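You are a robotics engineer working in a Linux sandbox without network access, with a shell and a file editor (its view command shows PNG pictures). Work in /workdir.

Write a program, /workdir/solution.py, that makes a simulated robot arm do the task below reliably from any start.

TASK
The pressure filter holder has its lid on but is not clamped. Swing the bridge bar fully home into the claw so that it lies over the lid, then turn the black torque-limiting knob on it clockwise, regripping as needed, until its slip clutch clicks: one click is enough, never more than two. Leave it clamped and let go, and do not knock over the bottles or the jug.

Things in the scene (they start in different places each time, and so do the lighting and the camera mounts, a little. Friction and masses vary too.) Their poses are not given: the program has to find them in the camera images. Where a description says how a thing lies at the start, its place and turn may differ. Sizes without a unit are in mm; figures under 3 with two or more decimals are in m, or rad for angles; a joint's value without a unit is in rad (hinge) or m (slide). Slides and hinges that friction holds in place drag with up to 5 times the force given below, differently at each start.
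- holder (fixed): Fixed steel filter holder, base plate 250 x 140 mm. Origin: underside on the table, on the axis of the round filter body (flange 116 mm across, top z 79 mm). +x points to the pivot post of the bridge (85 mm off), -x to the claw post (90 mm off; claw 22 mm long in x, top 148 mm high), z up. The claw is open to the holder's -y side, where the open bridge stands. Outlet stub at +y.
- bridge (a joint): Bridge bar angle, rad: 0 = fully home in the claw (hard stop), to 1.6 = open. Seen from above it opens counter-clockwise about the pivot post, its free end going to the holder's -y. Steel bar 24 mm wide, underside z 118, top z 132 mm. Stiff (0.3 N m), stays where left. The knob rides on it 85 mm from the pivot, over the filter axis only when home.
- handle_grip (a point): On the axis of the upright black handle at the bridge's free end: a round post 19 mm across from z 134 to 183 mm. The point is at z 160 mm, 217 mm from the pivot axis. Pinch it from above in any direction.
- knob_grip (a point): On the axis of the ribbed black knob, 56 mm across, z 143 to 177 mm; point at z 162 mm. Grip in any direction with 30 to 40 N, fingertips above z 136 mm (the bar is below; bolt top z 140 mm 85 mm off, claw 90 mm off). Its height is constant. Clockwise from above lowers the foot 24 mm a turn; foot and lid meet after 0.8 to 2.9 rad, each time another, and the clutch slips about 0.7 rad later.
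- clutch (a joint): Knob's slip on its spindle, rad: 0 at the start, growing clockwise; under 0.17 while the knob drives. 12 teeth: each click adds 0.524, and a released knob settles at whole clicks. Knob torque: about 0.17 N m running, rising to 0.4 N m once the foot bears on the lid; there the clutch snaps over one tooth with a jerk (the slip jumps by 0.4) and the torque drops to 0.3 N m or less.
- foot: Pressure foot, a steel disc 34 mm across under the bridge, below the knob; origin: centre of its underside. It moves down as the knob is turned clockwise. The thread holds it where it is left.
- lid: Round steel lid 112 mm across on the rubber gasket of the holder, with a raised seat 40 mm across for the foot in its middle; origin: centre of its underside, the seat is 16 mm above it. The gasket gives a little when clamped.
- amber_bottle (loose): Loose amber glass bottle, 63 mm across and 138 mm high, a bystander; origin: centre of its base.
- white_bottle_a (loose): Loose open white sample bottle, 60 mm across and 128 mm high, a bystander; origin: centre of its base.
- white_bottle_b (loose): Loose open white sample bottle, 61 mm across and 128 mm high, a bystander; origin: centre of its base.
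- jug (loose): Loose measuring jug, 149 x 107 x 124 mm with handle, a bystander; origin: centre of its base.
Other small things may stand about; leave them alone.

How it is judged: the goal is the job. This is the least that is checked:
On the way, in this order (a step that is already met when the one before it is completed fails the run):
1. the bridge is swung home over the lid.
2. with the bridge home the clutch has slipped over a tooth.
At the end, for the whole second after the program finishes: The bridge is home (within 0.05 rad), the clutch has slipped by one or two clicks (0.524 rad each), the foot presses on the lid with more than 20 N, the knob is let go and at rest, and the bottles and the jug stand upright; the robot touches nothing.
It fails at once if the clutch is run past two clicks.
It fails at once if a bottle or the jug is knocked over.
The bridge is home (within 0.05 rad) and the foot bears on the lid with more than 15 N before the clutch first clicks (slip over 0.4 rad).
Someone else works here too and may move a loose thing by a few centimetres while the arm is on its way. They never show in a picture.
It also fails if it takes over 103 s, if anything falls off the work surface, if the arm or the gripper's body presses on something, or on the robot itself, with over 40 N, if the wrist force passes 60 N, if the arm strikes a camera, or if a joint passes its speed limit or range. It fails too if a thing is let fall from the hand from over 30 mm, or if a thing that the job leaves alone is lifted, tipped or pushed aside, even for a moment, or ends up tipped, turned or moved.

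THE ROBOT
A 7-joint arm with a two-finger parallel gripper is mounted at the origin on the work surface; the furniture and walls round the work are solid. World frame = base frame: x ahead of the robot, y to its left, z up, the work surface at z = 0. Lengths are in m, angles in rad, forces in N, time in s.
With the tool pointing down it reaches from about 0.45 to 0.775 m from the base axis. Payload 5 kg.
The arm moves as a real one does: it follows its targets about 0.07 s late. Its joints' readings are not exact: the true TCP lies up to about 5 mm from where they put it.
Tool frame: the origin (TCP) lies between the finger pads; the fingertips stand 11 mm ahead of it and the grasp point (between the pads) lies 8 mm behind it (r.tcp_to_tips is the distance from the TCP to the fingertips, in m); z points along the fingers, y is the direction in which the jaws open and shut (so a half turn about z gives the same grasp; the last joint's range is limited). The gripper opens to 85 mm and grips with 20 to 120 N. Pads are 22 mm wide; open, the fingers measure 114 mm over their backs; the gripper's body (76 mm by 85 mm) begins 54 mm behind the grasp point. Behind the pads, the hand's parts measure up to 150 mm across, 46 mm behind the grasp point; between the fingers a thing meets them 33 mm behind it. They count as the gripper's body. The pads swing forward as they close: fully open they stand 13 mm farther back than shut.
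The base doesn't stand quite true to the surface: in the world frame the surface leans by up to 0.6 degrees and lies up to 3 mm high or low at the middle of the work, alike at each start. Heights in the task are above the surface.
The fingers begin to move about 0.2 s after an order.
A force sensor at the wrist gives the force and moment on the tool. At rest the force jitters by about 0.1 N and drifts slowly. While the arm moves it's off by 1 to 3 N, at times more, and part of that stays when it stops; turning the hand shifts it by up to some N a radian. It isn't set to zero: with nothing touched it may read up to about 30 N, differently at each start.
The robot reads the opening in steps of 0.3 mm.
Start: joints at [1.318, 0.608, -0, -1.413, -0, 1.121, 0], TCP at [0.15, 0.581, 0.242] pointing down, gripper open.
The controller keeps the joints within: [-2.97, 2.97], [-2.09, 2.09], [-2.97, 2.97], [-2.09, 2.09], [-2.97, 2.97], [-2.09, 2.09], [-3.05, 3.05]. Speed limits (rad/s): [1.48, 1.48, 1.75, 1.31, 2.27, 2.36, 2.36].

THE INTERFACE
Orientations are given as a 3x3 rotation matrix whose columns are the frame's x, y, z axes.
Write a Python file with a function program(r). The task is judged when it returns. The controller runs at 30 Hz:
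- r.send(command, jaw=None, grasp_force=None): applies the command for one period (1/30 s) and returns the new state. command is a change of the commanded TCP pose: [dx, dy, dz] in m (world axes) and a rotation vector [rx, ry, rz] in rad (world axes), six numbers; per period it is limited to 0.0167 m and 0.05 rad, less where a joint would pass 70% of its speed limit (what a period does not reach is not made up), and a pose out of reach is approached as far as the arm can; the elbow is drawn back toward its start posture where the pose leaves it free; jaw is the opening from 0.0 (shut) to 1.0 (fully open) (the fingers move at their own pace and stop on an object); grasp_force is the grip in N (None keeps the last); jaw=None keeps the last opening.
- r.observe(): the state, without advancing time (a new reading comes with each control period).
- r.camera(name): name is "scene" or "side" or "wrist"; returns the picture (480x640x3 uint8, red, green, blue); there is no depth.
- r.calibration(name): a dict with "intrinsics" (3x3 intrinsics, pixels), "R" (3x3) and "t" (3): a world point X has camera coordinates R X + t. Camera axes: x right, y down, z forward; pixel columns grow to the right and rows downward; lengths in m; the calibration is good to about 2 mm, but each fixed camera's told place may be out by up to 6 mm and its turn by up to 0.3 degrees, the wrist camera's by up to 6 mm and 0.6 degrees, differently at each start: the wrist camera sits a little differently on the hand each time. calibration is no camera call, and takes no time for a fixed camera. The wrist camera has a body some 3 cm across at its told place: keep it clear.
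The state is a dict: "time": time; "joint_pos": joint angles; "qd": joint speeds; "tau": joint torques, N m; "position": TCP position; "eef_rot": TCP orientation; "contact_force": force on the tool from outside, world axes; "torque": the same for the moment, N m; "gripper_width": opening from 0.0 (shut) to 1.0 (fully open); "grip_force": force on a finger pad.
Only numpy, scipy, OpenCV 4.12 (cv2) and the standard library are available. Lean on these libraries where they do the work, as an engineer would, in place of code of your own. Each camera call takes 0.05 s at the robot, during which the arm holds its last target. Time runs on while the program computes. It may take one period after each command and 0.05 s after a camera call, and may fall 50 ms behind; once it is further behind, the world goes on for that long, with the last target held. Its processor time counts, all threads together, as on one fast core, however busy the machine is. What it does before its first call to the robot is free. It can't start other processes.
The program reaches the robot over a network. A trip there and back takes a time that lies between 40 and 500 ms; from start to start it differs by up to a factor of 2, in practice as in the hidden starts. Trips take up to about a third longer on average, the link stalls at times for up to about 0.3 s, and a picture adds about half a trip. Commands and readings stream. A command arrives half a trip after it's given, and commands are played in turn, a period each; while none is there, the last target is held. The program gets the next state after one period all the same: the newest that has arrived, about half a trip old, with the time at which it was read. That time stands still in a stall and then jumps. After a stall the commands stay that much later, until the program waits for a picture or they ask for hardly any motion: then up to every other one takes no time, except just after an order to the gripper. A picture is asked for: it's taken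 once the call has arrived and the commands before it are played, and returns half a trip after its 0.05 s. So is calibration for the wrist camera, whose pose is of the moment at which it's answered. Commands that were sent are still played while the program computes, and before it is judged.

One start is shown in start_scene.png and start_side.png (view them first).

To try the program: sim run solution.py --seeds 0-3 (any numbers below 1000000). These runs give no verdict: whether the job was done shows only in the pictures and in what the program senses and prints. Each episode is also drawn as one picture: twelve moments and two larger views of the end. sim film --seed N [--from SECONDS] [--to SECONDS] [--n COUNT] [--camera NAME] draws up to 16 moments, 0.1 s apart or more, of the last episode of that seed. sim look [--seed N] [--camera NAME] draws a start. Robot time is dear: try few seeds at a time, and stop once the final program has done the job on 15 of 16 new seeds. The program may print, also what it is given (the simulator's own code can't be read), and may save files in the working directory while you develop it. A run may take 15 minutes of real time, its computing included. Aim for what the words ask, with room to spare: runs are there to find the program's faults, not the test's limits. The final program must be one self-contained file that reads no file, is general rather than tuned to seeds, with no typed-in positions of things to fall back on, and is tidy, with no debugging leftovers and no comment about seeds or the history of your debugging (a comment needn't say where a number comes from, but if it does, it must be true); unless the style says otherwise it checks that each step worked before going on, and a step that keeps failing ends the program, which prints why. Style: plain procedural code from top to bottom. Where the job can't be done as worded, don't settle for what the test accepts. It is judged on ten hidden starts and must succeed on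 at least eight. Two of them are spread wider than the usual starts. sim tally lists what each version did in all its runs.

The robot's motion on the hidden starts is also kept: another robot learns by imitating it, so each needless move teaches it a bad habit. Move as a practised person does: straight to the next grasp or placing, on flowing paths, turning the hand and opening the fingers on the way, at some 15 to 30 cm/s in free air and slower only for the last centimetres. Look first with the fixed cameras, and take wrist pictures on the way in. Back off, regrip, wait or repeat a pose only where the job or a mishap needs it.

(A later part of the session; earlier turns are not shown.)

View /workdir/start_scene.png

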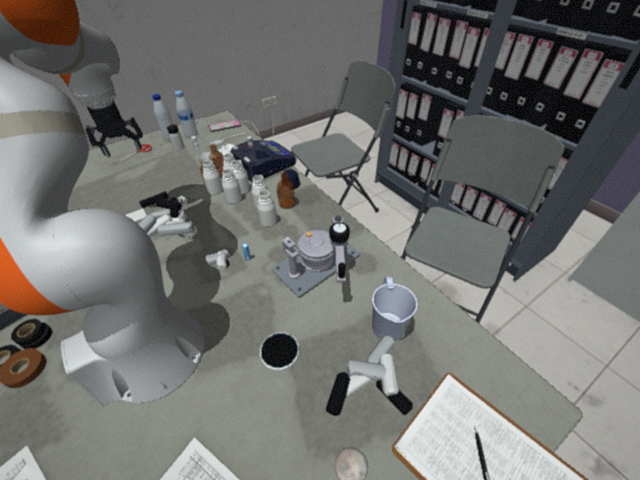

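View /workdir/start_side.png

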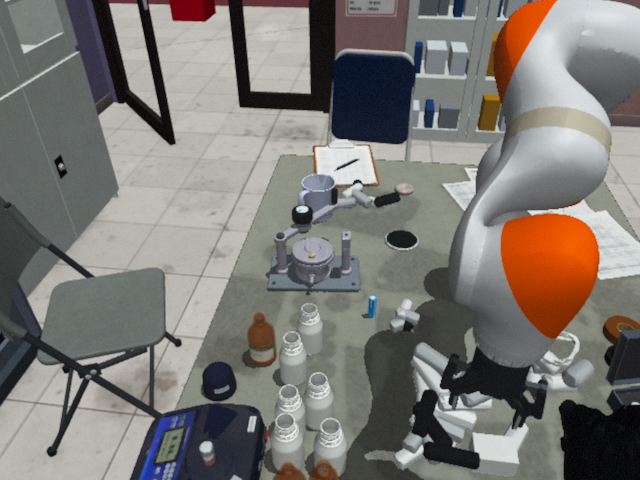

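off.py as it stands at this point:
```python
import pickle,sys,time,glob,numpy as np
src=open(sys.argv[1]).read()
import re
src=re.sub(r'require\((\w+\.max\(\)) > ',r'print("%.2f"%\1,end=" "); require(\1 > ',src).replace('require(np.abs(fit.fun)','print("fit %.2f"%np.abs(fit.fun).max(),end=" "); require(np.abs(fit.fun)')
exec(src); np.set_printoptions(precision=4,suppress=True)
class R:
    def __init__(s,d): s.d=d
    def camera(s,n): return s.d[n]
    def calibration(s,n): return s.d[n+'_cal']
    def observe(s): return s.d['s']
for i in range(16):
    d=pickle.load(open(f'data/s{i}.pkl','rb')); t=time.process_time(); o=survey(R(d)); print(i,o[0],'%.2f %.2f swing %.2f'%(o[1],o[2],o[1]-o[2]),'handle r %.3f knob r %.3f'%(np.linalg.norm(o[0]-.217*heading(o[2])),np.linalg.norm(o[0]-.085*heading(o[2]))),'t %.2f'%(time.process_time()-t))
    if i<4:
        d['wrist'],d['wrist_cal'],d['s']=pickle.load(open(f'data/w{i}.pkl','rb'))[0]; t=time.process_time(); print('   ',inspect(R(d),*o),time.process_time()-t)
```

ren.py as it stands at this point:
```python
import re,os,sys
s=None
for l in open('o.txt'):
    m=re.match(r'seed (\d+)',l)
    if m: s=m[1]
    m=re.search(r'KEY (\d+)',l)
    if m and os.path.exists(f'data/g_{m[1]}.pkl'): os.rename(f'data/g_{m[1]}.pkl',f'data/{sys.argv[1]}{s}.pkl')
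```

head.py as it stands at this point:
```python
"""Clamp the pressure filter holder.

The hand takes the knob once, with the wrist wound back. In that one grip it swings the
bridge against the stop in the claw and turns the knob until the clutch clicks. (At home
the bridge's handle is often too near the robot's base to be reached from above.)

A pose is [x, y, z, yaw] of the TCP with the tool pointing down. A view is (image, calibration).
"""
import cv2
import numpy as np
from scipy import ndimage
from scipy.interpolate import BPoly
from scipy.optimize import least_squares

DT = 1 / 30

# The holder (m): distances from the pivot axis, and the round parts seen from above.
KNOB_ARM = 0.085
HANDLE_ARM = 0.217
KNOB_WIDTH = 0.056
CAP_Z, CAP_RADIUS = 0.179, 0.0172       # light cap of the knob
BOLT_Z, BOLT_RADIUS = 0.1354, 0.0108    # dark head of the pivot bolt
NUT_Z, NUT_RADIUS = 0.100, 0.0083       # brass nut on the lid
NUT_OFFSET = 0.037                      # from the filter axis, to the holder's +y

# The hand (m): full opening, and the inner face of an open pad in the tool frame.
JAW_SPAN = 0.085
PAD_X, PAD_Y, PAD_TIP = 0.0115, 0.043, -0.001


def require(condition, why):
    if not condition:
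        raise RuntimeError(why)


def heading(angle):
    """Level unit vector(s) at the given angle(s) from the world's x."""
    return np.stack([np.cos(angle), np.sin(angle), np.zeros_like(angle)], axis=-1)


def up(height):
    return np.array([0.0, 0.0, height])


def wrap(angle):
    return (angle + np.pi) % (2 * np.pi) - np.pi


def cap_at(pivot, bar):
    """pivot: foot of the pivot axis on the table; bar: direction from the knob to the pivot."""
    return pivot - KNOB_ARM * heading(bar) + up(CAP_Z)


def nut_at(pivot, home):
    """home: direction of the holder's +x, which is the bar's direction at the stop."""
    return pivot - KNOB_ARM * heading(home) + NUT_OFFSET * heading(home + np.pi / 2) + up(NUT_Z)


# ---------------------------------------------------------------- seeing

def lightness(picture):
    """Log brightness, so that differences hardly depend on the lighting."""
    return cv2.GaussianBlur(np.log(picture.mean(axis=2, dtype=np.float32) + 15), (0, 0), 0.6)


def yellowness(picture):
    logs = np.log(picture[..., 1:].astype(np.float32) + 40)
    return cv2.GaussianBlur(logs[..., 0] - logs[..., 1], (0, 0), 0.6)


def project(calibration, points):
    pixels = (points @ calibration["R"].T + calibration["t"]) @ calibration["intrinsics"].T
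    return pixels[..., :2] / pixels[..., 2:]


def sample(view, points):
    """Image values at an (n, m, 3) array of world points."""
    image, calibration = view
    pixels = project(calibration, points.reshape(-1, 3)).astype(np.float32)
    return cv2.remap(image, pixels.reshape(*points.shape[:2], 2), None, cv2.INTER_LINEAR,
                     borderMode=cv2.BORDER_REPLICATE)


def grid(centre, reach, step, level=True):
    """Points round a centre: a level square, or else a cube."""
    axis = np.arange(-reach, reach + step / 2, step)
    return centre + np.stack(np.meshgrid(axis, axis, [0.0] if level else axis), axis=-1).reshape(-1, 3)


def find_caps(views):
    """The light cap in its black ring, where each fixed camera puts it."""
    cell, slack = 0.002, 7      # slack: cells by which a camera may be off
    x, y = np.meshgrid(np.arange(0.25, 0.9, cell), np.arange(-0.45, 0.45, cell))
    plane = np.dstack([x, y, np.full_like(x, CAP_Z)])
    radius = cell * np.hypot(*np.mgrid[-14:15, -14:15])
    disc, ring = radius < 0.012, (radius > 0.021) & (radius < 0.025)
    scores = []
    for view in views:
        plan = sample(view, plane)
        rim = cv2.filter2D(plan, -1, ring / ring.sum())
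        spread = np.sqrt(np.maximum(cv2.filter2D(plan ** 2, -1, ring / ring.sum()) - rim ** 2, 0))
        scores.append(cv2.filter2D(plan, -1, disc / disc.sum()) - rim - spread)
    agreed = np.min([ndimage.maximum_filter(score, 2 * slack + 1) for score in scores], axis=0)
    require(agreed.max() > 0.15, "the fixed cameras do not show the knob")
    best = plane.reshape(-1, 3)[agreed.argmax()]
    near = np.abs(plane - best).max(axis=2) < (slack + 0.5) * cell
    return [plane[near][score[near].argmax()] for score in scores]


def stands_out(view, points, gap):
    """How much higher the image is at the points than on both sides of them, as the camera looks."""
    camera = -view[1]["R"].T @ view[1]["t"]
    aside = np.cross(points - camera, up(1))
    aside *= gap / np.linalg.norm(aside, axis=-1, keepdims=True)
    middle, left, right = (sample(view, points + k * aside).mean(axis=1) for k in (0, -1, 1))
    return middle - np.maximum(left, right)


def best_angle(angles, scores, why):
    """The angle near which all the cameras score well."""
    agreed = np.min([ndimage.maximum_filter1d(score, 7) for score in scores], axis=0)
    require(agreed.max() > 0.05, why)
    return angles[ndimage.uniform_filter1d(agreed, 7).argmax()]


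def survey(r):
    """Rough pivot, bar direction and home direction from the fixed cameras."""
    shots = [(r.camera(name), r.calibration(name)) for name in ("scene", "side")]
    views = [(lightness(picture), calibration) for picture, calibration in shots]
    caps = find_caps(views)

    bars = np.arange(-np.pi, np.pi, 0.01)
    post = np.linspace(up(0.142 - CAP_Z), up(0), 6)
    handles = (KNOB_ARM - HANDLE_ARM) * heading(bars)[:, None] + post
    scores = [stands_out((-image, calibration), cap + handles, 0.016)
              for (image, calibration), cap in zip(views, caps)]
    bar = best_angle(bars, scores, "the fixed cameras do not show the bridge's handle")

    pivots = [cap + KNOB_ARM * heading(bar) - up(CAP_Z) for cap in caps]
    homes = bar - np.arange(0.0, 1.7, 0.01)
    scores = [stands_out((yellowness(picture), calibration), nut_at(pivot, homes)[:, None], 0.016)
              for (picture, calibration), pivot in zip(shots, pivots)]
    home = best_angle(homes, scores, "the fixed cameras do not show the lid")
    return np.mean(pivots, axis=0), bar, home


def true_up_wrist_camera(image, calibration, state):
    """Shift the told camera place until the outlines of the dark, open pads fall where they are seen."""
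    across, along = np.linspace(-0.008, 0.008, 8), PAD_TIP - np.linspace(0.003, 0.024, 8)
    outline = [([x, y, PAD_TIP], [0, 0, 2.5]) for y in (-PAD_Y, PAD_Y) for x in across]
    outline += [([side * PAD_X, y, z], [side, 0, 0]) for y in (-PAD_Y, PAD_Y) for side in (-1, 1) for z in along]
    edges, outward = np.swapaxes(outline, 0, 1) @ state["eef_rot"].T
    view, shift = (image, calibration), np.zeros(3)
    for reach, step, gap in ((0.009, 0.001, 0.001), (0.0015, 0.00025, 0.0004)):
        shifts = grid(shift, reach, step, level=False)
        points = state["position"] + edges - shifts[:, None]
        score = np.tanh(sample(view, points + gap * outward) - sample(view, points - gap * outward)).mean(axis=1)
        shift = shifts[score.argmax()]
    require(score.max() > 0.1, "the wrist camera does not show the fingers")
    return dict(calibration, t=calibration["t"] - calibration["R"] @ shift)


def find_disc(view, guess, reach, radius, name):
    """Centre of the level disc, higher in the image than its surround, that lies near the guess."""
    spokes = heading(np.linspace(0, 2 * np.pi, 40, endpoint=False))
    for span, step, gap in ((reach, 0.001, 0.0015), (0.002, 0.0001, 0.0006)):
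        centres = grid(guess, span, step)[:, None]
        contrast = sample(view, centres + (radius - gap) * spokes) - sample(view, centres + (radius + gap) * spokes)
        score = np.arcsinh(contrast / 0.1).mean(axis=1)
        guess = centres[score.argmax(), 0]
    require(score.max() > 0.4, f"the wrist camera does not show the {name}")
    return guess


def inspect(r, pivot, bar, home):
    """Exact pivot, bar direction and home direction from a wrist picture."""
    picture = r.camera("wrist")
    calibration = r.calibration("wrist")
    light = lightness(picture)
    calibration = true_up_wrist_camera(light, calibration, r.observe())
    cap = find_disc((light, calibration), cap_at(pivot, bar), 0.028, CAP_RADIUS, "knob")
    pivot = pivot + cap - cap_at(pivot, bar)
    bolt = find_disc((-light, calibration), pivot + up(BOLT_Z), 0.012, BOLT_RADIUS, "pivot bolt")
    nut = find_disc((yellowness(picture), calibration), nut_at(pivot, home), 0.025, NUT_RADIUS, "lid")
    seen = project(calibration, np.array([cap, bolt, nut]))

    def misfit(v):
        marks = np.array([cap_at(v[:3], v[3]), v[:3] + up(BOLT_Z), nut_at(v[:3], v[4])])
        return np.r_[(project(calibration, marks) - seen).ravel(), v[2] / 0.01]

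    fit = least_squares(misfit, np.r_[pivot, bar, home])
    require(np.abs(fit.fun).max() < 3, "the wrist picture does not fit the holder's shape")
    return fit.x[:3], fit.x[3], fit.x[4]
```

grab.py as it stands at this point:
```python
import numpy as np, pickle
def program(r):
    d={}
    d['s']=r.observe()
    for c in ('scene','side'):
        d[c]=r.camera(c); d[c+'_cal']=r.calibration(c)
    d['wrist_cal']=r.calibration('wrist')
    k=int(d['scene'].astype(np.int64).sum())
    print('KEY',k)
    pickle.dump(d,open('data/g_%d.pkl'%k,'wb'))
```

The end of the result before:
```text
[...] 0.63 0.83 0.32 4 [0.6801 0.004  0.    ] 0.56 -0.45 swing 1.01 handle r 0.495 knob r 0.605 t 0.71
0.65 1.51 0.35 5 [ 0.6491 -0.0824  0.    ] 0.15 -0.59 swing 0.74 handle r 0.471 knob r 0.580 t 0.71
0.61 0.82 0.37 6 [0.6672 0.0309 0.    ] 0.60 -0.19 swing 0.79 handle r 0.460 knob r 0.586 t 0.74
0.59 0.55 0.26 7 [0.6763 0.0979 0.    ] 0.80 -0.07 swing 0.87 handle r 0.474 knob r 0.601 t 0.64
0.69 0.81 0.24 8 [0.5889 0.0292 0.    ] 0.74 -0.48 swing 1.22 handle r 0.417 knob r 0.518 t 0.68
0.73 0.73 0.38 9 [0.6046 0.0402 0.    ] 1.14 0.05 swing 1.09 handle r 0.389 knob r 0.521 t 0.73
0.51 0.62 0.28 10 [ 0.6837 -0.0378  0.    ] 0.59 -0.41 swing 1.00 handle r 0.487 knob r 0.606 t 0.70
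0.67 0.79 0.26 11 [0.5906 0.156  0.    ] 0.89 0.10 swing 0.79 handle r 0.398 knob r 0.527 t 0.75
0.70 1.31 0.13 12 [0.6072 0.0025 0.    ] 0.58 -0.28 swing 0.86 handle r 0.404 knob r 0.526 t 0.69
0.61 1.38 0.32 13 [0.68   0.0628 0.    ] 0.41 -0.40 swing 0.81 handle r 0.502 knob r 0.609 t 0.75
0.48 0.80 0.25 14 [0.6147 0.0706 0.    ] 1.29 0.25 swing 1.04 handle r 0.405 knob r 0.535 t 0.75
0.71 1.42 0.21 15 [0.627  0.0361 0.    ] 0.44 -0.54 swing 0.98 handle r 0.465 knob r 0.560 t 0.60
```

```bash
cd /workdir; python3 - <<'E'
s=open('head.py').read()
s=s.replace('''    pixels = (points @ calibration["R"].T + calibration["t"]) @ calibration["intrinsics"].T
    return pixels[..., :2] / pixels[..., 2:]
''','''    """Pixels of an (n, m, 3) array of world points."""
    matrix = calibration["intrinsics"] @ np.column_stack([calibration["R"], calibration["t"]])
    return cv2.perspectiveTransform(points, matrix)
''').replace('''    pixels = project(calibration, points.reshape(-1, 3)).astype(np.float32)
    return cv2.remap(image, pixels.reshape(*points.shape[:2], 2), None, cv2.INTER_LINEAR,
                     borderMode=cv2.BORDER_REPLICATE)''','''    pixels = project(calibration, points).astype(np.float32)
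    return cv2.remap(image, pixels, None, cv2.INTER_LINEAR, borderMode=cv2.BORDER_REPLICATE)''').replace('np.array([cap, bolt, nut])','np.array([[cap, bolt, nut]])').replace('np.array([cap_at(v[:3], v[3]), v[:3] + up(BOLT_Z), nut_at(v[:3], v[4])])','np.array([[cap_at(v[:3], v[3]), v[:3] + up(BOLT_Z), nut_at(v[:3], v[4])]])')
open('head.py','w').write(s)
E
python3 off.py head.py | head -4
cat > log.py <<'E'

import pickle as _pk
class _R:
    def __init__(s,r): s.r=r; s.log=[]; s.c=np.zeros(6); s.pics=[]; s.tcp_to_tips=r.tcp_to_tips
    def send(s,c,jaw=None,grasp_force=None):
        st=s.r.send(c,jaw,grasp_force); s.c=s.c+np.asarray(c); s.log.append((s.c,jaw,grasp_force,st)); return st
    def observe(s): return s.r.observe()
    def camera(s,n): im=s.r.camera(n); s.pics.append((n,im)); return im
    def calibration(s,n): c=s.r.calibration(n); s.pics.append((n+'_cal',c)); s.pics.append(('s',s.r.observe())); return c
_prog=program
def program(r):
    w=_R(r)
    try: _prog(w)
    finally:
        k=int(w.pics[0][1].sum()); print('KEY',k); _pk.dump((w.log,w.pics),open('data/g_%d.pkl'%k,'wb'))
E
cat head.py > e2.py; cat >> e2.py <<'E'
def follow(r,pose,f,T,**k):
    n=int(T*30)
    for i in range(1,n+1):
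        u=i/n; p=f(u*u*(3-2*u)); d=p-pose
        st=r.send([*d[:3],0,0,d[3]],**k); pose[:]=p
    return st
def move(r,pose,g,T,**k):
    p0=pose.copy(); return follow(r,pose,lambda s:p0+(g-p0)*s,T,**k)
def program(r):
    pivot,bar,home=survey(r)
    s=r.observe(); pose=np.r_[s['position'],np.arctan2(s['eef_rot'][1,0],s['eef_rot'][0,0])]
    k=cap_at(pivot,bar); y=np.arctan2(k[1],k[0])+2.8
    move(r,pose,np.r_[k[:2]+[.02,.04],.27,y],3.2)
    for i in range(4): r.send([0]*6)
    pivot,bar,home=inspect(r,pivot,bar,home); print(pivot,bar,home)
    arc=lambda a: np.r_[cap_at(pivot,a)-up(.024),y+a-bar]
    move(r,pose,arc(bar)+[0,0,.04,0],.8); move(r,pose,arc(bar),.6)
    s=move(r,pose,pose.copy(),.5); f0=s['contact_force']
    move(r,pose,pose.copy(),1.5,jaw=0,grasp_force=35)
    follow(r,pose,lambda s:arc(bar+(home+.04-bar)*s),2)
    move(r,pose,pose.copy(),.5)
    a=home+.04
    while a>home-.05:
        a-=.0015; p=arc(a); d=p-pose; pose[:]=p; s=r.send([*d[:3],0,0,d[3]])
        if (s['contact_force']-f0)@heading(home-np.pi/2)>25: break
    print('stop',a-home)
    move(r,pose,pose.copy(),.5)
    T=[]
    for i in range(250):
        s=r.send([0,0,0,0,0,-.5/30]); T.append(s['torque'][2])
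        if i>30 and max(T[-5:])-T[-1]>.09 or s['joint_pos'][6]>2.8 or np.linalg.norm(s['contact_force']-f0)>45: break
    print('turned',i/60)
    for i in range(20): r.send([0]*6)
    for i in range(30): r.send([0]*6,1)
    for i in range(20): r.send([0,0,.004,0,0,0])
    r.camera('wrist')
E
cat log.py >> e2.py; sim run e2.py --seeds 0-3 > o.txt; cat o.txt; python3 ren.py l
cat > plot.py <<'E'
import pickle,sys,cv2,numpy as np
W,H=950,150
def panel(t,ys,lo,hi,step,name):
    im=np.full((H,W,3),255,np.uint8); X=lambda t:((t-t0)/(t1-t0)*(W-1)); Y=lambda y:(H-1)*(hi-y)/(hi-lo)
    for v in np.arange(np.ceil(lo/step)*step,hi,step): cv2.line(im,(0,int(Y(v))),(W,int(Y(v))),(225,)*3); cv2.putText(im,'%g'%round(v,3),(0,int(Y(v))),0,.35,(0,0,0))
    for v in range(int(t0)+1,int(t1)+1): cv2.line(im,(int(X(v)),0),(int(X(v)),H),(225,)*3); cv2.putText(im,str(v),(int(X(v)),H-3),0,.35,(0,0,0))
    for y,c in zip(ys,[(0,0,255),(0,150,0),(255,0,0),(0,0,0)]): cv2.polylines(im,[np.c_[X(t),Y(y)].astype(np.int32)],False,c,1,cv2.LINE_AA)
    cv2.putText(im,name,(40,12),0,.45,(0,0,0)); im[-1]=0; return im
cols=[]
for s in sys.argv[1:]:
    L,_=pickle.load(open(f'data/l{s}.pkl','rb')); g=lambda k:np.array([l[3][k] for l in L]); t=g('time')
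    i0=np.argmax(g('grip_force')>1)-8; t0=t[i0]-.5; t1=t[-1]; F=g('contact_force')-g('contact_force')[i0]; T=g('torque')-g('torque')[i0]
    C=np.array([l[0] for l in L]); V=np.gradient(C,axis=0)*30
    cols.append(np.vstack([panel(t,F.T,-35,35,10,f'{s} F'),panel(t,[T[:,2]],-.15,.6,.1,'Tz'),panel(t,[g('grip_force')/40,(g('gripper_width')*85-50)/10,np.linalg.norm(V[:,:3],axis=1)*10,-V[:,5]],-.1,1.5,.25,'grip/40, (w-50)/10, v*10, w')]))
if len(cols)%2: cols.append(cols[0]*0)
cv2.imwrite('m.png',np.vstack([np.hstack(cols[i:i+2]) for i in range(0,len(cols),2)]))
E
python3 plot.py 0 1 2 3
```

View /workdir/m.png

```text
0.64 0.73 0.23 0 [0.638  0.0506 0.    ] 0.54 -0.53 swing 1.07 handle r 0.479 knob r 0.572 t 0.30
0.52 3.07 2.00 2.15 fit 0.15     (array([ 0.6425,  0.0441, -0.0002]), np.float64(0.5679109782526575), np.float64(-0.525513122263323)) 0.2593959530000003
0.74 1.20 0.22 1 [0.6132 0.048  0.    ] 0.97 0.07 swing 0.90 handle r 0.398 knob r 0.530 t 0.19
0.51 2.95 1.73 1.70 fit 0.22     (array([0.62  , 0.0483, 0.0007]), np.float64(0.9497014060270107), np.float64(0.07630485685142514)) 0.18625678499999987
seed 0: ran (18.17 s, 0.1 s of it while the program computed)
  peaks (forces smoothed over 0.04 s; joint_speed as a share of its limit): {'wrist_N': 47.26, 'joint_speed': 0.58}
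  printed:
    [6.42515544e-01 4.41015726e-02 4.65063633e-04] 0.5676672405474674 -0.5260602843120865
    stop -0.051499999999997215
    turned 0.2833333333333333
    KEY 121089716
seed 1: ran (22.85 s)
  peaks (forces smoothed over 0.04 s; joint_speed as a share of its limit): {'wrist_N': 42.53, 'joint_speed': 0.59}
  printed:
    [0.62003975 0.04832731 0.00097304] 0.9475571572884829 0.0756128834880473
    stop -0.050000000000000086
    turned 2.816666666666667
    KEY 117474705
seed 2: ran (16.58 s, 0.05 s of it while the program computed)
  peaks (forces smoothed over 0.04 s; joint_speed as a share of its limit): {'wrist_N': 53.86, 'joint_speed': 0.59}
  printed:
    [ 0.6480973  -0.00230707  0.00118038] 0.6172526902789871 -0.3858788988188132
    stop -0.033500000000000085
    turned 0.0
    KEY 115261079
seed 3: ran (23.54 s)
  peaks (forces smoothed over 0.04 s; joint_speed as a share of its limit): {'wrist_N': 42.92, 'joint_speed': 0.59}
  printed:
    [5.33815378e-01 4.86646916e-02 5.31342843e-04] 1.0473427680563834 0.2719084313568049
    stop -0.0500000000000001
    turned 2.9
    KEY 110237266
seed 0 drawn, picture: /workdir/pics/film_26_0.png
seed 1 drawn, picture: /workdir/pics/film_26_1.png
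seed 2 drawn, picture: /workdir/pics/film_26_2.png
seed 3 drawn, picture: /workdir/pics/film_26_3.png
4 run
```

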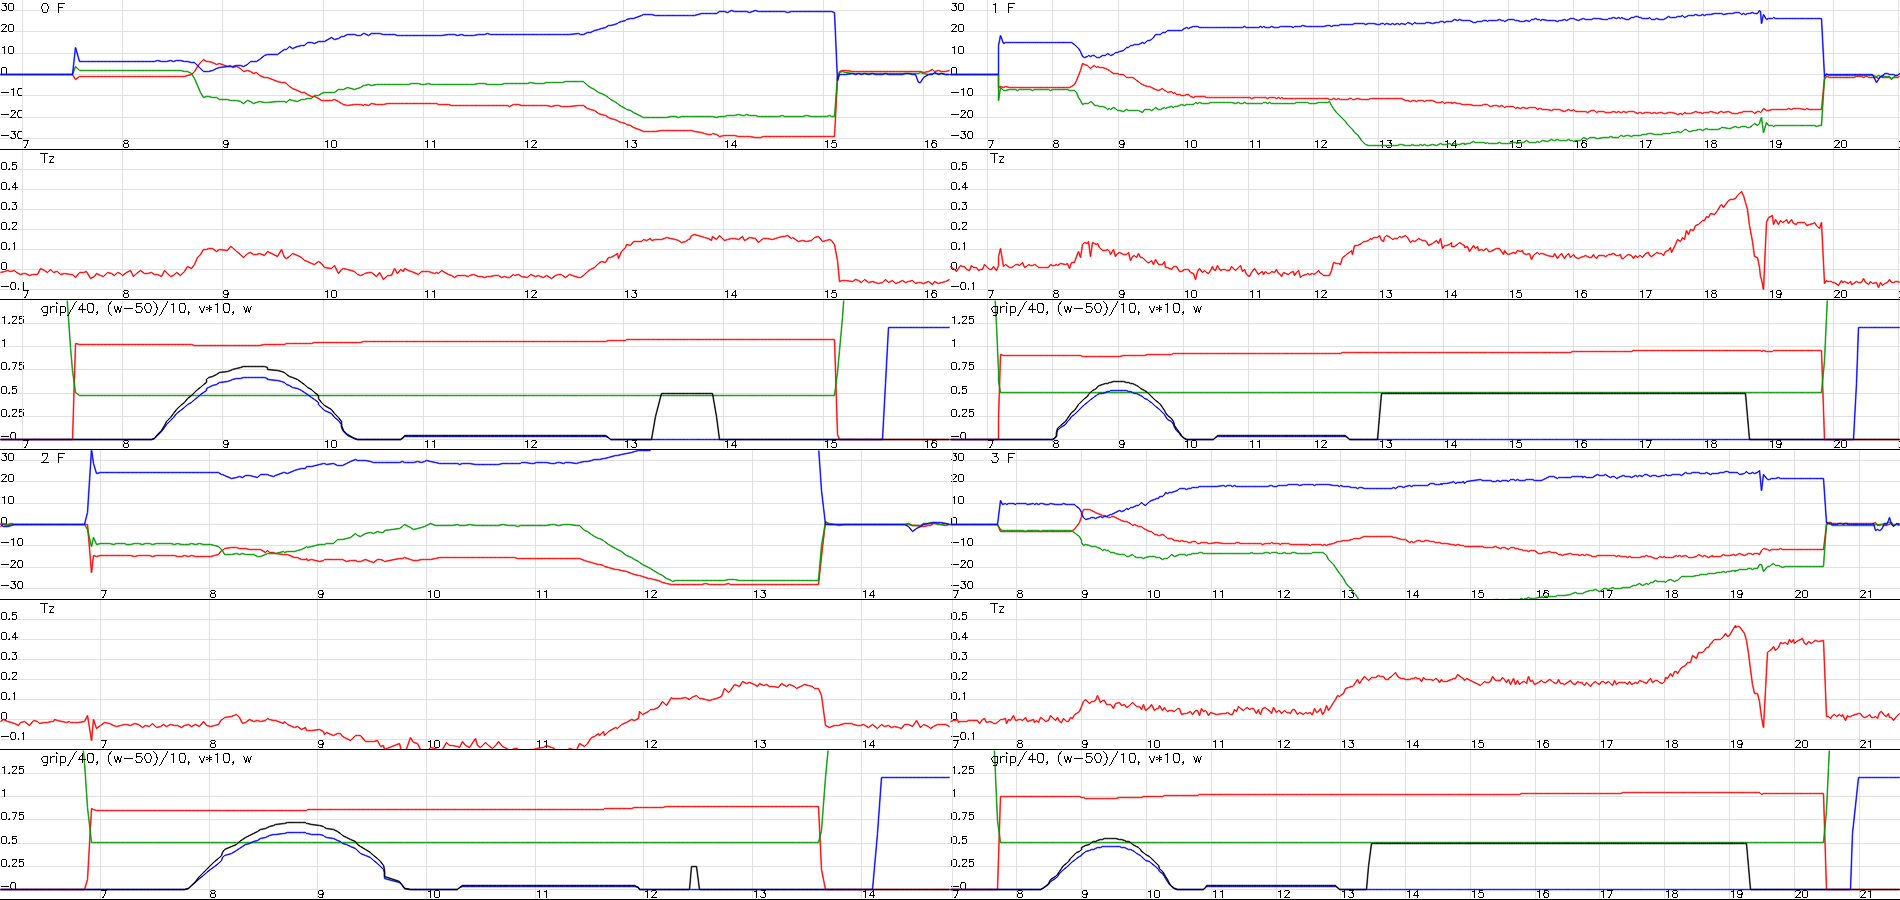

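```bash
cd /workdir; cat > an.py <<'E'
import pickle,sys
from head import *
np.set_printoptions(precision=3,suppress=True,linewidth=150)
rows=[]
for s in (0,1,3):
    L,P=pickle.load(open(f'data/l{s}.pkl','rb')); g=lambda k:np.array([l[3][k] for l in L]); t=g('time'); R=g('eef_rot'); yaw=np.unwrap(np.arctan2(R[:,1,0],R[:,0,0])); T=g('torque'); F=g('contact_force'); p=g('position')
    gi=np.where(g('grip_force')>1)[0]; print(s,'hand turn',yaw[gi[-1]]-yaw[gi[0]])
    if s==3:
        i=T[:,2].argmax()
        for j in range(i-6,i+22): print('%.3f %.3f %.3f'%(t[j],yaw[j],T[j,2]),F[j],g('qd')[j,6].round(2),g('tau')[j,6].round(3),g('grip_force')[j].round(1))
        C=np.array([l[0] for l in L]); 
        for j in range(gi[0]-10,gi[-1],20): print('%.2f'%t[j],(p[j]-p[0]-C[j,:3])*1e3,F[j]-F[gi[0]-8],T[j]-T[gi[0]-8],g('joint_pos')[j,[2,6]])
    W=[x for n,x in P if n=='wrist']; rows.append(np.hstack(W)[...,::-1])
cv2.imwrite('m.png',np.vstack(rows))
E
python3 an.py; sim film --seed 3 --from 18.6 --to 20.1 --n 16 --camera wrist
```

View /workdir/m.png

```text
0 hand turn -1.4464318726714211
1 hand turn -3.756604470246228
3 hand turn -3.7429336602244936
18.867 -0.531 0.404 [-12.981 -22.458  24.485] 0.47 0.643 41.6
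18.900 -0.547 0.415 [-12.246 -22.263  24.299] 0.46 -0.083 41.6
18.933 -0.564 0.434 [-12.408 -22.541  24.777] 0.48 0.515 41.6
18.967 -0.581 0.417 [-12.47  -21.91   24.896] 0.5 0.384 41.6
19.000 -0.597 0.422 [-12.609 -22.034  24.471] 0.48 -0.201 41.6
19.058 -0.626 0.459 [-11.99  -21.814  24.513] 0.46 0.652 41.6
19.092 -0.643 0.471 [-12.455 -21.947  24.136] 0.49 0.567 41.6
19.100 -0.647 0.463 [-12.468 -21.698  24.279] 0.5 0.464 41.6
19.125 -0.660 0.467 [-12.096 -21.77   24.207] 0.48 -0.211 41.6
19.158 -0.676 0.467 [-11.608 -21.291  23.542] 0.45 -0.046 41.6
19.225 -0.710 0.430 [-12.377 -21.367  24.045] 0.43 0.253 41.5
19.258 -0.726 0.397 [-11.822 -21.032  24.759] 0.45 0.682 41.6
19.292 -0.743 0.330 [-11.423 -20.84   24.075] 0.47 -0.02 41.6
19.325 -0.760 0.253 [-11.566 -20.738  24.047] 0.47 0.398 41.6
19.358 -0.777 0.173 [-11.802 -21.05   24.45 ] 0.5 0.221 41.6
19.392 -0.793 0.130 [-11.365 -20.815  23.709] 0.49 -0.532 41.6
19.425 -0.810 0.128 [-11.775 -20.648  24.239] 0.48 0.098 41.5
19.458 -0.827 0.088 [-11.879 -18.805  25.131] 0.5 0.115 41.6
19.458 -0.827 0.088 [-11.879 -18.805  25.131] 0.5 0.115 41.6
19.492 -0.843 0.011 [-10.299 -18.632  15.886] 0.52 -0.08 40.8
19.525 -0.860 -0.042 [ -9.048 -22.349  23.204] 0.52 -0.216 41.5
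19.583 -0.889 0.336 [ -9.809 -19.735  20.885] 0.51 -0.293 41.2
19.617 -0.905 0.346 [ -9.941 -19.61   20.871] 0.46 -0.262 41.2
19.642 -0.918 0.350 [ -9.896 -18.758  21.376] 0.44 -0.01 41.2
19.675 -0.935 0.367 [ -9.872 -18.562  21.61 ] 0.43 0.062 41.2
19.708 -0.951 0.345 [ -9.897 -19.128  21.478] 0.43 0.41 41.1
19.758 -0.976 0.361 [ -9.476 -19.372  22.204] 0.49 0.459 41.2
19.792 -0.991 0.387 [ -9.292 -19.998  21.693] 0.37 -2.51 41.2
7.39 [-0.006  0.006  0.002] [ 0.021 -0.083  0.03 ] [ 0.01   0.018 -0.005] [-0.042 -2.813]
8.06 [-0.001 -0.185  0.204] [-3.084 -2.959  9.698] [-0.666  0.701 -0.002] [-0.035 -2.809]
8.76 [ 3.214 -2.146  0.186] [-3.153 -2.98   9.597] [-0.667  0.73  -0.011] [-0.029 -2.805]
9.42 [ 13.725 -13.43    0.235] [  3.469 -12.031   4.186] [-2.695 -0.736  0.075] [-0.054 -2.674]
10.08 [  7.304 -15.152   0.206] [ -3.271 -14.978  11.162] [-3.348  1.021  0.074] [-0.121 -2.317]
10.75 [-0.189 -1.44   0.164] [ -8.156 -13.424  17.236] [-2.934  2.017  0.041] [-0.158 -2.05 ]
11.43 [ 0.058 -2.193  0.212] [ -8.68  -13.67   17.897] [-2.89   2.099  0.066] [-0.155 -2.035]
12.07 [-0.042 -2.301  0.159] [ -9.182 -13.597  18.254] [-2.839  2.2    0.038] [-0.148 -1.997]
12.72 [-0.122 -2.388  0.16 ] [ -9.701 -13.076  18.957] [-2.819  2.321  0.022] [-0.143 -1.96 ]
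13.40 [-0.234 -2.057  0.172] [ -5.727 -37.831  16.928] [-7.971  1.563  0.203] [-0.136 -1.92 ]
14.09 [-0.295 -2.033  0.171] [ -7.923 -37.239  18.014] [-7.8    1.834  0.205] [-0.164 -1.798]
14.73 [-0.452 -1.953  0.14 ] [ -9.63  -36.326  19.97 ] [-7.596  2.218  0.204] [-0.225 -1.511]
15.43 [-0.5   -1.886  0.131] [-10.911 -35.435  20.599] [-7.335  2.505  0.193] [-0.273 -1.275]
16.09 [-0.586 -1.821  0.145] [-13.636 -34.184  20.815] [-7.044  2.806  0.195] [-0.33  -0.975]
16.73 [-0.675 -1.699  0.11 ] [-14.04  -32.201  22.29 ] [-6.636  3.056  0.181] [-0.375 -0.68 ]
17.43 [-0.756 -1.542  0.09 ] [-15.659 -29.659  22.748] [-6.151  3.268  0.173] [-0.413 -0.356]
18.08 [-0.762 -1.385  0.087] [-15.634 -26.008  23.083] [-5.49   3.318  0.231] [-0.448 -0.048]
18.73 [-0.718 -1.174  0.118] [-14.624 -22.961  23.81 ] [-4.842  3.28   0.385] [-0.484  0.255]
19.43 [-0.574 -1.005  0.156] [-13.853 -20.586  24.299] [-4.167  2.966  0.128] [-0.515  0.583]
20.07 [-0.435 -0.992  0.188] [-11.821 -19.558  21.593] [-4.069  2.62   0.395] [-0.523  0.773]
picture: /workdir/pics/part_0_3.png
```

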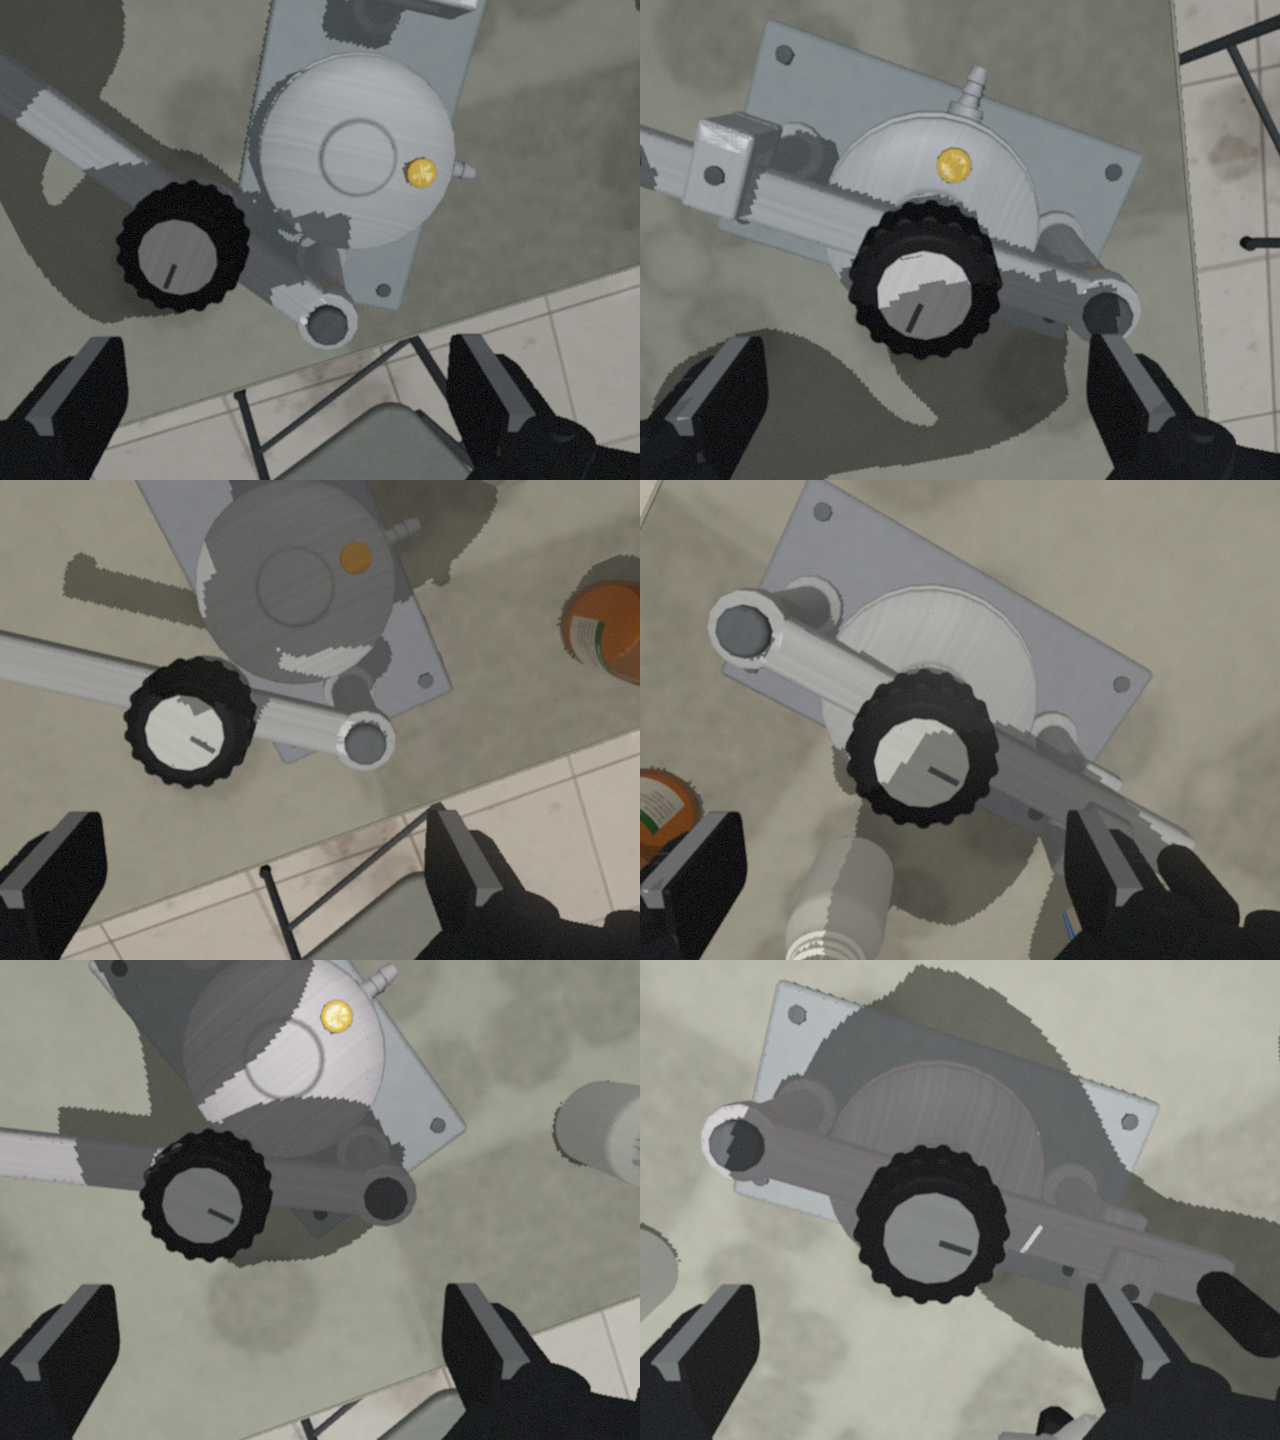

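```bash
cd /workdir; python3 - <<'E'
s=open('head.py').read()
a=s.index('def stands_out'); b=s.index('def true_up_wrist_camera')
s=s[:a]+'''def stands_out(view, points, gap):
    """How much higher the image is at the points than on both sides of them, as the camera looks."""
    camera = -view[1]["R"].T @ view[1]["t"]
    aside = np.cross(points.mean(axis=(0, 1)) - camera, up(1))
    aside *= gap / np.linalg.norm(aside)
    return sample(view, points) - np.maximum(sample(view, points - aside), sample(view, points + aside))


def survey(r):
    """Rough pivot, bar direction and home direction from the fixed cameras."""
    shots = [(r.camera(name), r.calibration(name)) for name in ("scene", "side")]
    views = [(lightness(picture), calibration) for picture, calibration in shots]
    caps = find_caps(views)

    # Every bar direction and opening about the knob is scored on the handle, the bolt and the nut.
    bars = np.arange(-np.pi, np.pi, 0.02)[:, None]
    homes = bars - np.arange(0.0, 1.7, 0.03)
    post = np.linspace(up(0.142), up(0.178), 6)
    score = np.zeros_like(homes)
    for (picture, calibration), (light, _), cap in zip(shots, views, caps):
        pivots = cap + KNOB_ARM * heading(bars) - up(CAP_Z)
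        handle = stands_out((-light, calibration), pivots - HANDLE_ARM * heading(bars) + post, 0.016)
        bolt = stands_out((-light, calibration), pivots + up(BOLT_Z), 0.014)
        nut = stands_out((yellowness(picture), calibration), nut_at(pivots, homes), 0.016)
        score += np.tanh(handle.clip(0) / 0.6).mean(axis=1, keepdims=True)
        score += 0.5 * np.tanh(bolt.clip(0) / 0.4) + np.tanh(nut.clip(0) / 0.25)
    require(score.max() > 1.6, "the fixed cameras do not show the bridge and the lid")
    i, j = np.unravel_index(score.argmax(), score.shape)
    return np.mean(caps, axis=0) + KNOB_ARM * heading(bars[i, 0]) - up(CAP_Z), bars[i, 0], homes[i, j]


'''+s[b:]
s=s.replace('''PAD_X, PAD_Y, PAD_TIP = 0.0115, 0.043, -0.001
''','''PAD_X, PAD_Y, PAD_TIP = 0.0115, 0.043, -0.001

VIEW_Z = 0.265          # TCP height for the wrist picture
GRIP_Z = 0.156          # TCP height on the knob
WIND_BACK = 2.8         # rad of the last joint: leaves room for the widest swing and the longest turn
GRIP_FORCE = 36         # N
SEAT_FORCE = 8          # N toward the stop while the knob is turned
GIVE = np.array([9e-5, 9e-5, 5e-5])     # m/s per N at which the hand yields to the knob
''')
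s+='''

def retried(step, *args):
    """Run a looking step, with fresh pictures if it fails."""
    for _ in range(2):
        try:
            return step(*args)
        except RuntimeError as error:
            print(f"Looking again: {error}.")
    return step(*args)


# ---------------------------------------------------------------- moving

def pose_of(state):
    return np.r_[state["position"], np.arctan2(state["eef_rot"][1, 0], state["eef_rot"][0, 0])]


def command(r, pose, target, **gripper):
    """One period's move to the target; pose is the commanded pose and is kept up to date."""
    change = target - pose
    pose[:] = target
    return r.send([*change[:3], 0.0, 0.0, change[3]], **gripper)


def glide(r, pose, controls, speed, **gripper):
    """Follow the Bezier curve with these control poses at the given speed, easing in and out."""
    curve = BPoly(np.array([pose, *controls])[:, None], [0, 1])(np.linspace(0, 1, 200))
    way = np.r_[0, np.linalg.norm(np.diff(curve[:, :3], axis=0), axis=1).cumsum()]
    cruise = np.ones(int(way[-1] / speed / DT) + 1)
    progress = np.convolve(cruise, np.hanning(18)[1:-1]).cumsum()
    for distance in way[-1] * progress / progress[-1]:
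        command(r, pose, np.array([np.interp(distance, way, column) for column in curve.T]), **gripper)


def give(state, previous, neutral):
    """The step that eases the force toward the neutral reading; none while the link stalls."""
    force = state["contact_force"] - neutral
    require(np.linalg.norm(force) < 50, "the force on the hand is too high")
    return GIVE * force * DT * (state["time"] > previous["time"])


# ---------------------------------------------------------------- the job

def take_knob(r, pose, tare):
    """Close lightly on the knob, letting it centre the hand."""
    state = r.observe()
    for _ in range(90):
        previous, state = state, r.observe()
        step = give(state, previous, tare)
        command(r, pose, pose + np.r_[step, 0], jaw=0.0, grasp_force=20)
        if state["grip_force"] > 10:
            break
    width = state["gripper_width"] * JAW_SPAN
    require(state["grip_force"] > 10 and abs(width - KNOB_WIDTH) < 0.006, "the fingers did not close on the knob")


def swing_home(r, pose, bar, home, tare):
    """Carry the knob round the pivot, the hand turning with the bar, until the stop is felt."""
    top_rate, creep_rate, acceleration = 1.2, 0.04, 2.5
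    centre = pose[:3] + KNOB_ARM * heading(bar)
    twist = pose[3] - bar
    state = previous = r.observe()
    rate, drags = 0.0, []
    while True:
        radial = centre - state["position"]
        felt = home + wrap(np.arctan2(radial[1], radial[0]) - home)
        drag = (state["contact_force"] - tare) @ heading(felt - np.pi / 2)
        if felt > home + 0.04 or not drags:
            drags.append(drag)
        elif drag > np.median(drags[-12:]) + 6:
            return
        require(bar > home - 0.12, "the bridge met no stop at the claw")

        step = give(state, previous, tare)
        centre += (step @ heading(felt)) * heading(felt) + up(step[2])
        braking = np.sqrt(2 * acceleration * max(bar - home - rate * DT, 0))
        creep = creep_rate * (state["time"] > previous["time"])
        rate = max(min(rate + acceleration * DT, top_rate, braking), creep)
        bar -= rate * DT
        target = np.r_[centre - KNOB_ARM * heading(bar), bar + twist]
        previous, state = state, command(r, pose, target, grasp_force=GRIP_FORCE)


def read_clutch(turns, torques):
    """From torque against turn: whether the foot bears, and the turn at which the clutch let go (or None).

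    Only changes of the torque count, as the sensor's zero wanders while the hand turns.
    """
    turns, torques = np.array(turns), ndimage.median_filter(torques, 3, mode="mirror")
    peak = np.where(turns > turns[-1] - 0.6, torques, -np.inf).argmax()
    climb = (turns > max(turns[peak] - 0.8, 0.2)) & (turns <= turns[peak])
    rise = torques[peak] - torques[climb].min(initial=torques[peak])
    drop = torques[peak] - torques[peak:].min()
    return rise > 0.09, turns[peak] if rise > 0.12 and drop > 0.09 else None


def turn_to_click(r, pose, home, tare):
    """Turn the knob clockwise through one click, keeping the bridge against its stop.

    The command leads the last felt turn only by a set angle, so a slow link cannot add clicks.
    """
    top_rate, acceleration, easing = 1.2, 4.0, 0.15
    free_lead, bearing_lead, follow_through = 0.55, 0.33, 0.35
    neutral = tare + SEAT_FORCE * heading(home - np.pi / 2)
    start = pose.copy()
    state = previous = r.observe()
    rate, turns, torques = 0.0, [0.0], [state["torque"][2]]
    while True:
        turn = start[3] - pose[3]
        if state["time"] > previous["time"]:
            turns.append(turn - wrap(pose_of(state)[3] - pose[3]))
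            torques.append(state["torque"][2])
        bearing, click = read_clutch(turns, torques)
        if click is None:
            goal = turns[-1] + (bearing_lead if bearing else free_lead)
        else:
            goal = click + follow_through
            if turns[-1] > goal - 0.08:
                break
        require(turns[-1] < 4.8 and state["joint_pos"][6] < 2.95, "the knob turns without a click")
        require(state["time"] < 90, "the knob does not turn")

        rate = np.clip((goal - turn) / easing, 0, min(rate + acceleration * DT, top_rate))
        target = pose + np.r_[give(state, previous, neutral), -rate * DT]
        previous, state = state, command(r, pose, target)
    require((pose - start)[:3] @ heading(home - np.pi / 2) < 0.006, "the bridge has come off its stop")


def let_go(r, pose):
    """Open the fingers and, once they are off the knob, lift the hand clear."""
    for _ in range(60):
        if command(r, pose, pose.copy(), jaw=1.0)["gripper_width"] * JAW_SPAN > KNOB_WIDTH + 0.004:
            glide(r, pose, [pose + np.r_[up(0.07), 0]], 0.2)
            return
    raise RuntimeError("the fingers do not open")


def clamp(r):
    pivot, bar, home = retried(survey, r)

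    # From here the wrist camera sees the knob, the bolt and the nut past the fingers.
    pose = pose_of(r.observe())
    knob = cap_at(pivot, bar)
    middle = np.average([knob, pivot, nut_at(pivot, home)], axis=0, weights=[5, 4, 2])
    yaw = np.arctan2(knob[1], knob[0]) + WIND_BACK
    glide(r, pose, [np.r_[middle[:2], VIEW_Z, yaw]], 0.28)
    pivot, bar, home = retried(inspect, r, pivot, bar, home)

    state = r.observe()
    pose, tare = pose_of(state), state["contact_force"]
    grip = cap_at(pivot, bar) + up(GRIP_Z - CAP_Z)
    descent = [np.r_[grip + up(height), pose[3]] for height in (0.08, 0.055, 0.0)]
    glide(r, pose, descent, 0.17, jaw=(KNOB_WIDTH + 0.014) / JAW_SPAN)
    try:
        take_knob(r, pose, tare)
        swing_home(r, pose, bar, home, tare)
        turn_to_click(r, pose, home, tare)
    finally:
        let_go(r, pose)


def program(r):
    try:
        clamp(r)
        print("Clamped: the bridge is home and the clutch has clicked.")
    except RuntimeError as error:
        print(f"Stopped: {error}.")
'''
open('solution.py','w').write(s)
E
python3 off.py solution.py; cat solution.py log.py > dev.py; sim run dev.py --seeds 0-3 > o.txt; cat o.txt; python3 ren.py l; python3 plot.py 0 1 2 3
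```

View /workdir/m.png

```text
0.64 4.36 0 [0.6371 0.052  0.    ] 0.56 -0.52 swing 1.08 handle r 0.477 knob r 0.571 t 0.24
0.52 3.07 2.00 2.15 fit 0.11     (array([ 0.6426,  0.044 , -0.0004]), np.float64(0.5683069962649234), np.float64(-0.5268921193578624)) 0.25970774100000016
0.74 4.52 1 [0.6152 0.0466 0.    ] 0.94 0.07 swing 0.87 handle r 0.400 knob r 0.532 t 0.21
0.51 2.95 1.73 1.70 fit 0.19     (array([0.62  , 0.0483, 0.0007]), np.float64(0.948605574079624), np.float64(0.07543807346316542)) 0.19652962799999996
0.70 4.76 2 [0.6443 0.0083 0.    ] 0.62 -0.37 swing 0.99 handle r 0.451 knob r 0.566 t 0.19
0.61 3.09 2.08 2.23 fit 0.16     (array([ 0.6481, -0.0023,  0.001 ]), np.float64(0.6177603799318072), np.float64(-0.3870907876478984)) 0.20789436100000014
0.74 4.73 3 [0.5291 0.0432 0.    ] 1.04 0.26 swing 0.78 handle r 0.320 knob r 0.447 t 0.21
0.56 2.88 2.01 2.20 fit 0.21     (array([0.5338, 0.0487, 0.0005]), np.float64(1.0485583088815253), np.float64(0.27249945756693245)) 0.19423793599999994
0.63 4.43 4 [0.6792 0.0055 0.    ] 0.58 -0.44 swing 1.02 handle r 0.493 knob r 0.604 t 0.17
0.65 4.81 5 [ 0.6487 -0.0799  0.    ] 0.18 -0.57 swing 0.75 handle r 0.468 knob r 0.578 t 0.21
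0.61 4.65 6 [0.6663 0.0323 0.    ] 0.62 -0.19 swing 0.81 handle r 0.459 knob r 0.585 t 0.21
0.59 3.95 7 [0.6763 0.0979 0.    ] 0.80 -0.10 swing 0.90 handle r 0.476 knob r 0.601 t 0.21
0.69 4.37 8 [0.59   0.0279 0.    ] 0.72 -0.45 swing 1.17 handle r 0.413 knob r 0.518 t 0.20
0.73 4.63 9 [0.6046 0.0402 0.    ] 1.14 0.09 swing 1.05 handle r 0.389 knob r 0.521 t 0.21
0.51 4.20 10 [ 0.6851 -0.04    0.    ] 0.56 -0.43 swing 0.99 handle r 0.491 knob r 0.608 t 0.21
0.67 4.40 11 [0.5872 0.1586 0.    ] 0.94 0.13 swing 0.81 handle r 0.394 knob r 0.524 t 0.21
0.70 4.33 12 [0.6062 0.0039 0.    ] 0.60 -0.27 swing 0.87 handle r 0.402 knob r 0.525 t 0.21
0.61 4.66 13 [0.679  0.0651 0.    ] 0.44 -0.40 swing 0.84 handle r 0.502 knob r 0.609 t 0.21
0.48 4.44 14 [0.6171 0.0699 0.    ] 1.26 0.21 swing 1.05 handle r 0.406 knob r 0.537 t 0.21
0.71 4.53 15 [0.627  0.0361 0.    ] 0.44 -0.55 swing 0.99 handle r 0.467 knob r 0.560 t 0.21
seed 0: ran (14.76 s, 0.05 s of it while the program computed)
  peaks (forces smoothed over 0.04 s; joint_speed as a share of its limit): {'wrist_N': 28.88, 'joint_speed': 0.53}
  printed:
    Clamped: the bridge is home and the clutch has clicked.
    KEY 121089716
seed 1: ran (15.05 s, 0.11 s of it while the program computed)
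  peaks (forces smoothed over 0.04 s; joint_speed as a share of its limit): {'wrist_N': 27.36, 'joint_speed': 0.52}
  printed:
    Clamped: the bridge is home and the clutch has clicked.
    KEY 117474705
seed 2: ran (14.32 s, 0.11 s of it while the program computed)
  peaks (forces smoothed over 0.04 s; joint_speed as a share of its limit): {'wrist_N': 28.16, 'joint_speed': 0.53}
  printed:
    Clamped: the bridge is home and the clutch has clicked.
    KEY 115261079
seed 3: ran (16.16 s, 0.05 s of it while the program computed)
  peaks (forces smoothed over 0.04 s; joint_speed as a share of its limit): {'wrist_N': 31.88, 'joint_speed': 0.53}
  printed:
    Clamped: the bridge is home and the clutch has clicked.
    KEY 110237266
seed 0 drawn, picture: /workdir/pics/film_30_0.png
seed 1 drawn, picture: /workdir/pics/film_30_1.png
seed 2 drawn, picture: /workdir/pics/film_30_2.png
seed 3 drawn, picture: /workdir/pics/film_30_3.png
4 run
```

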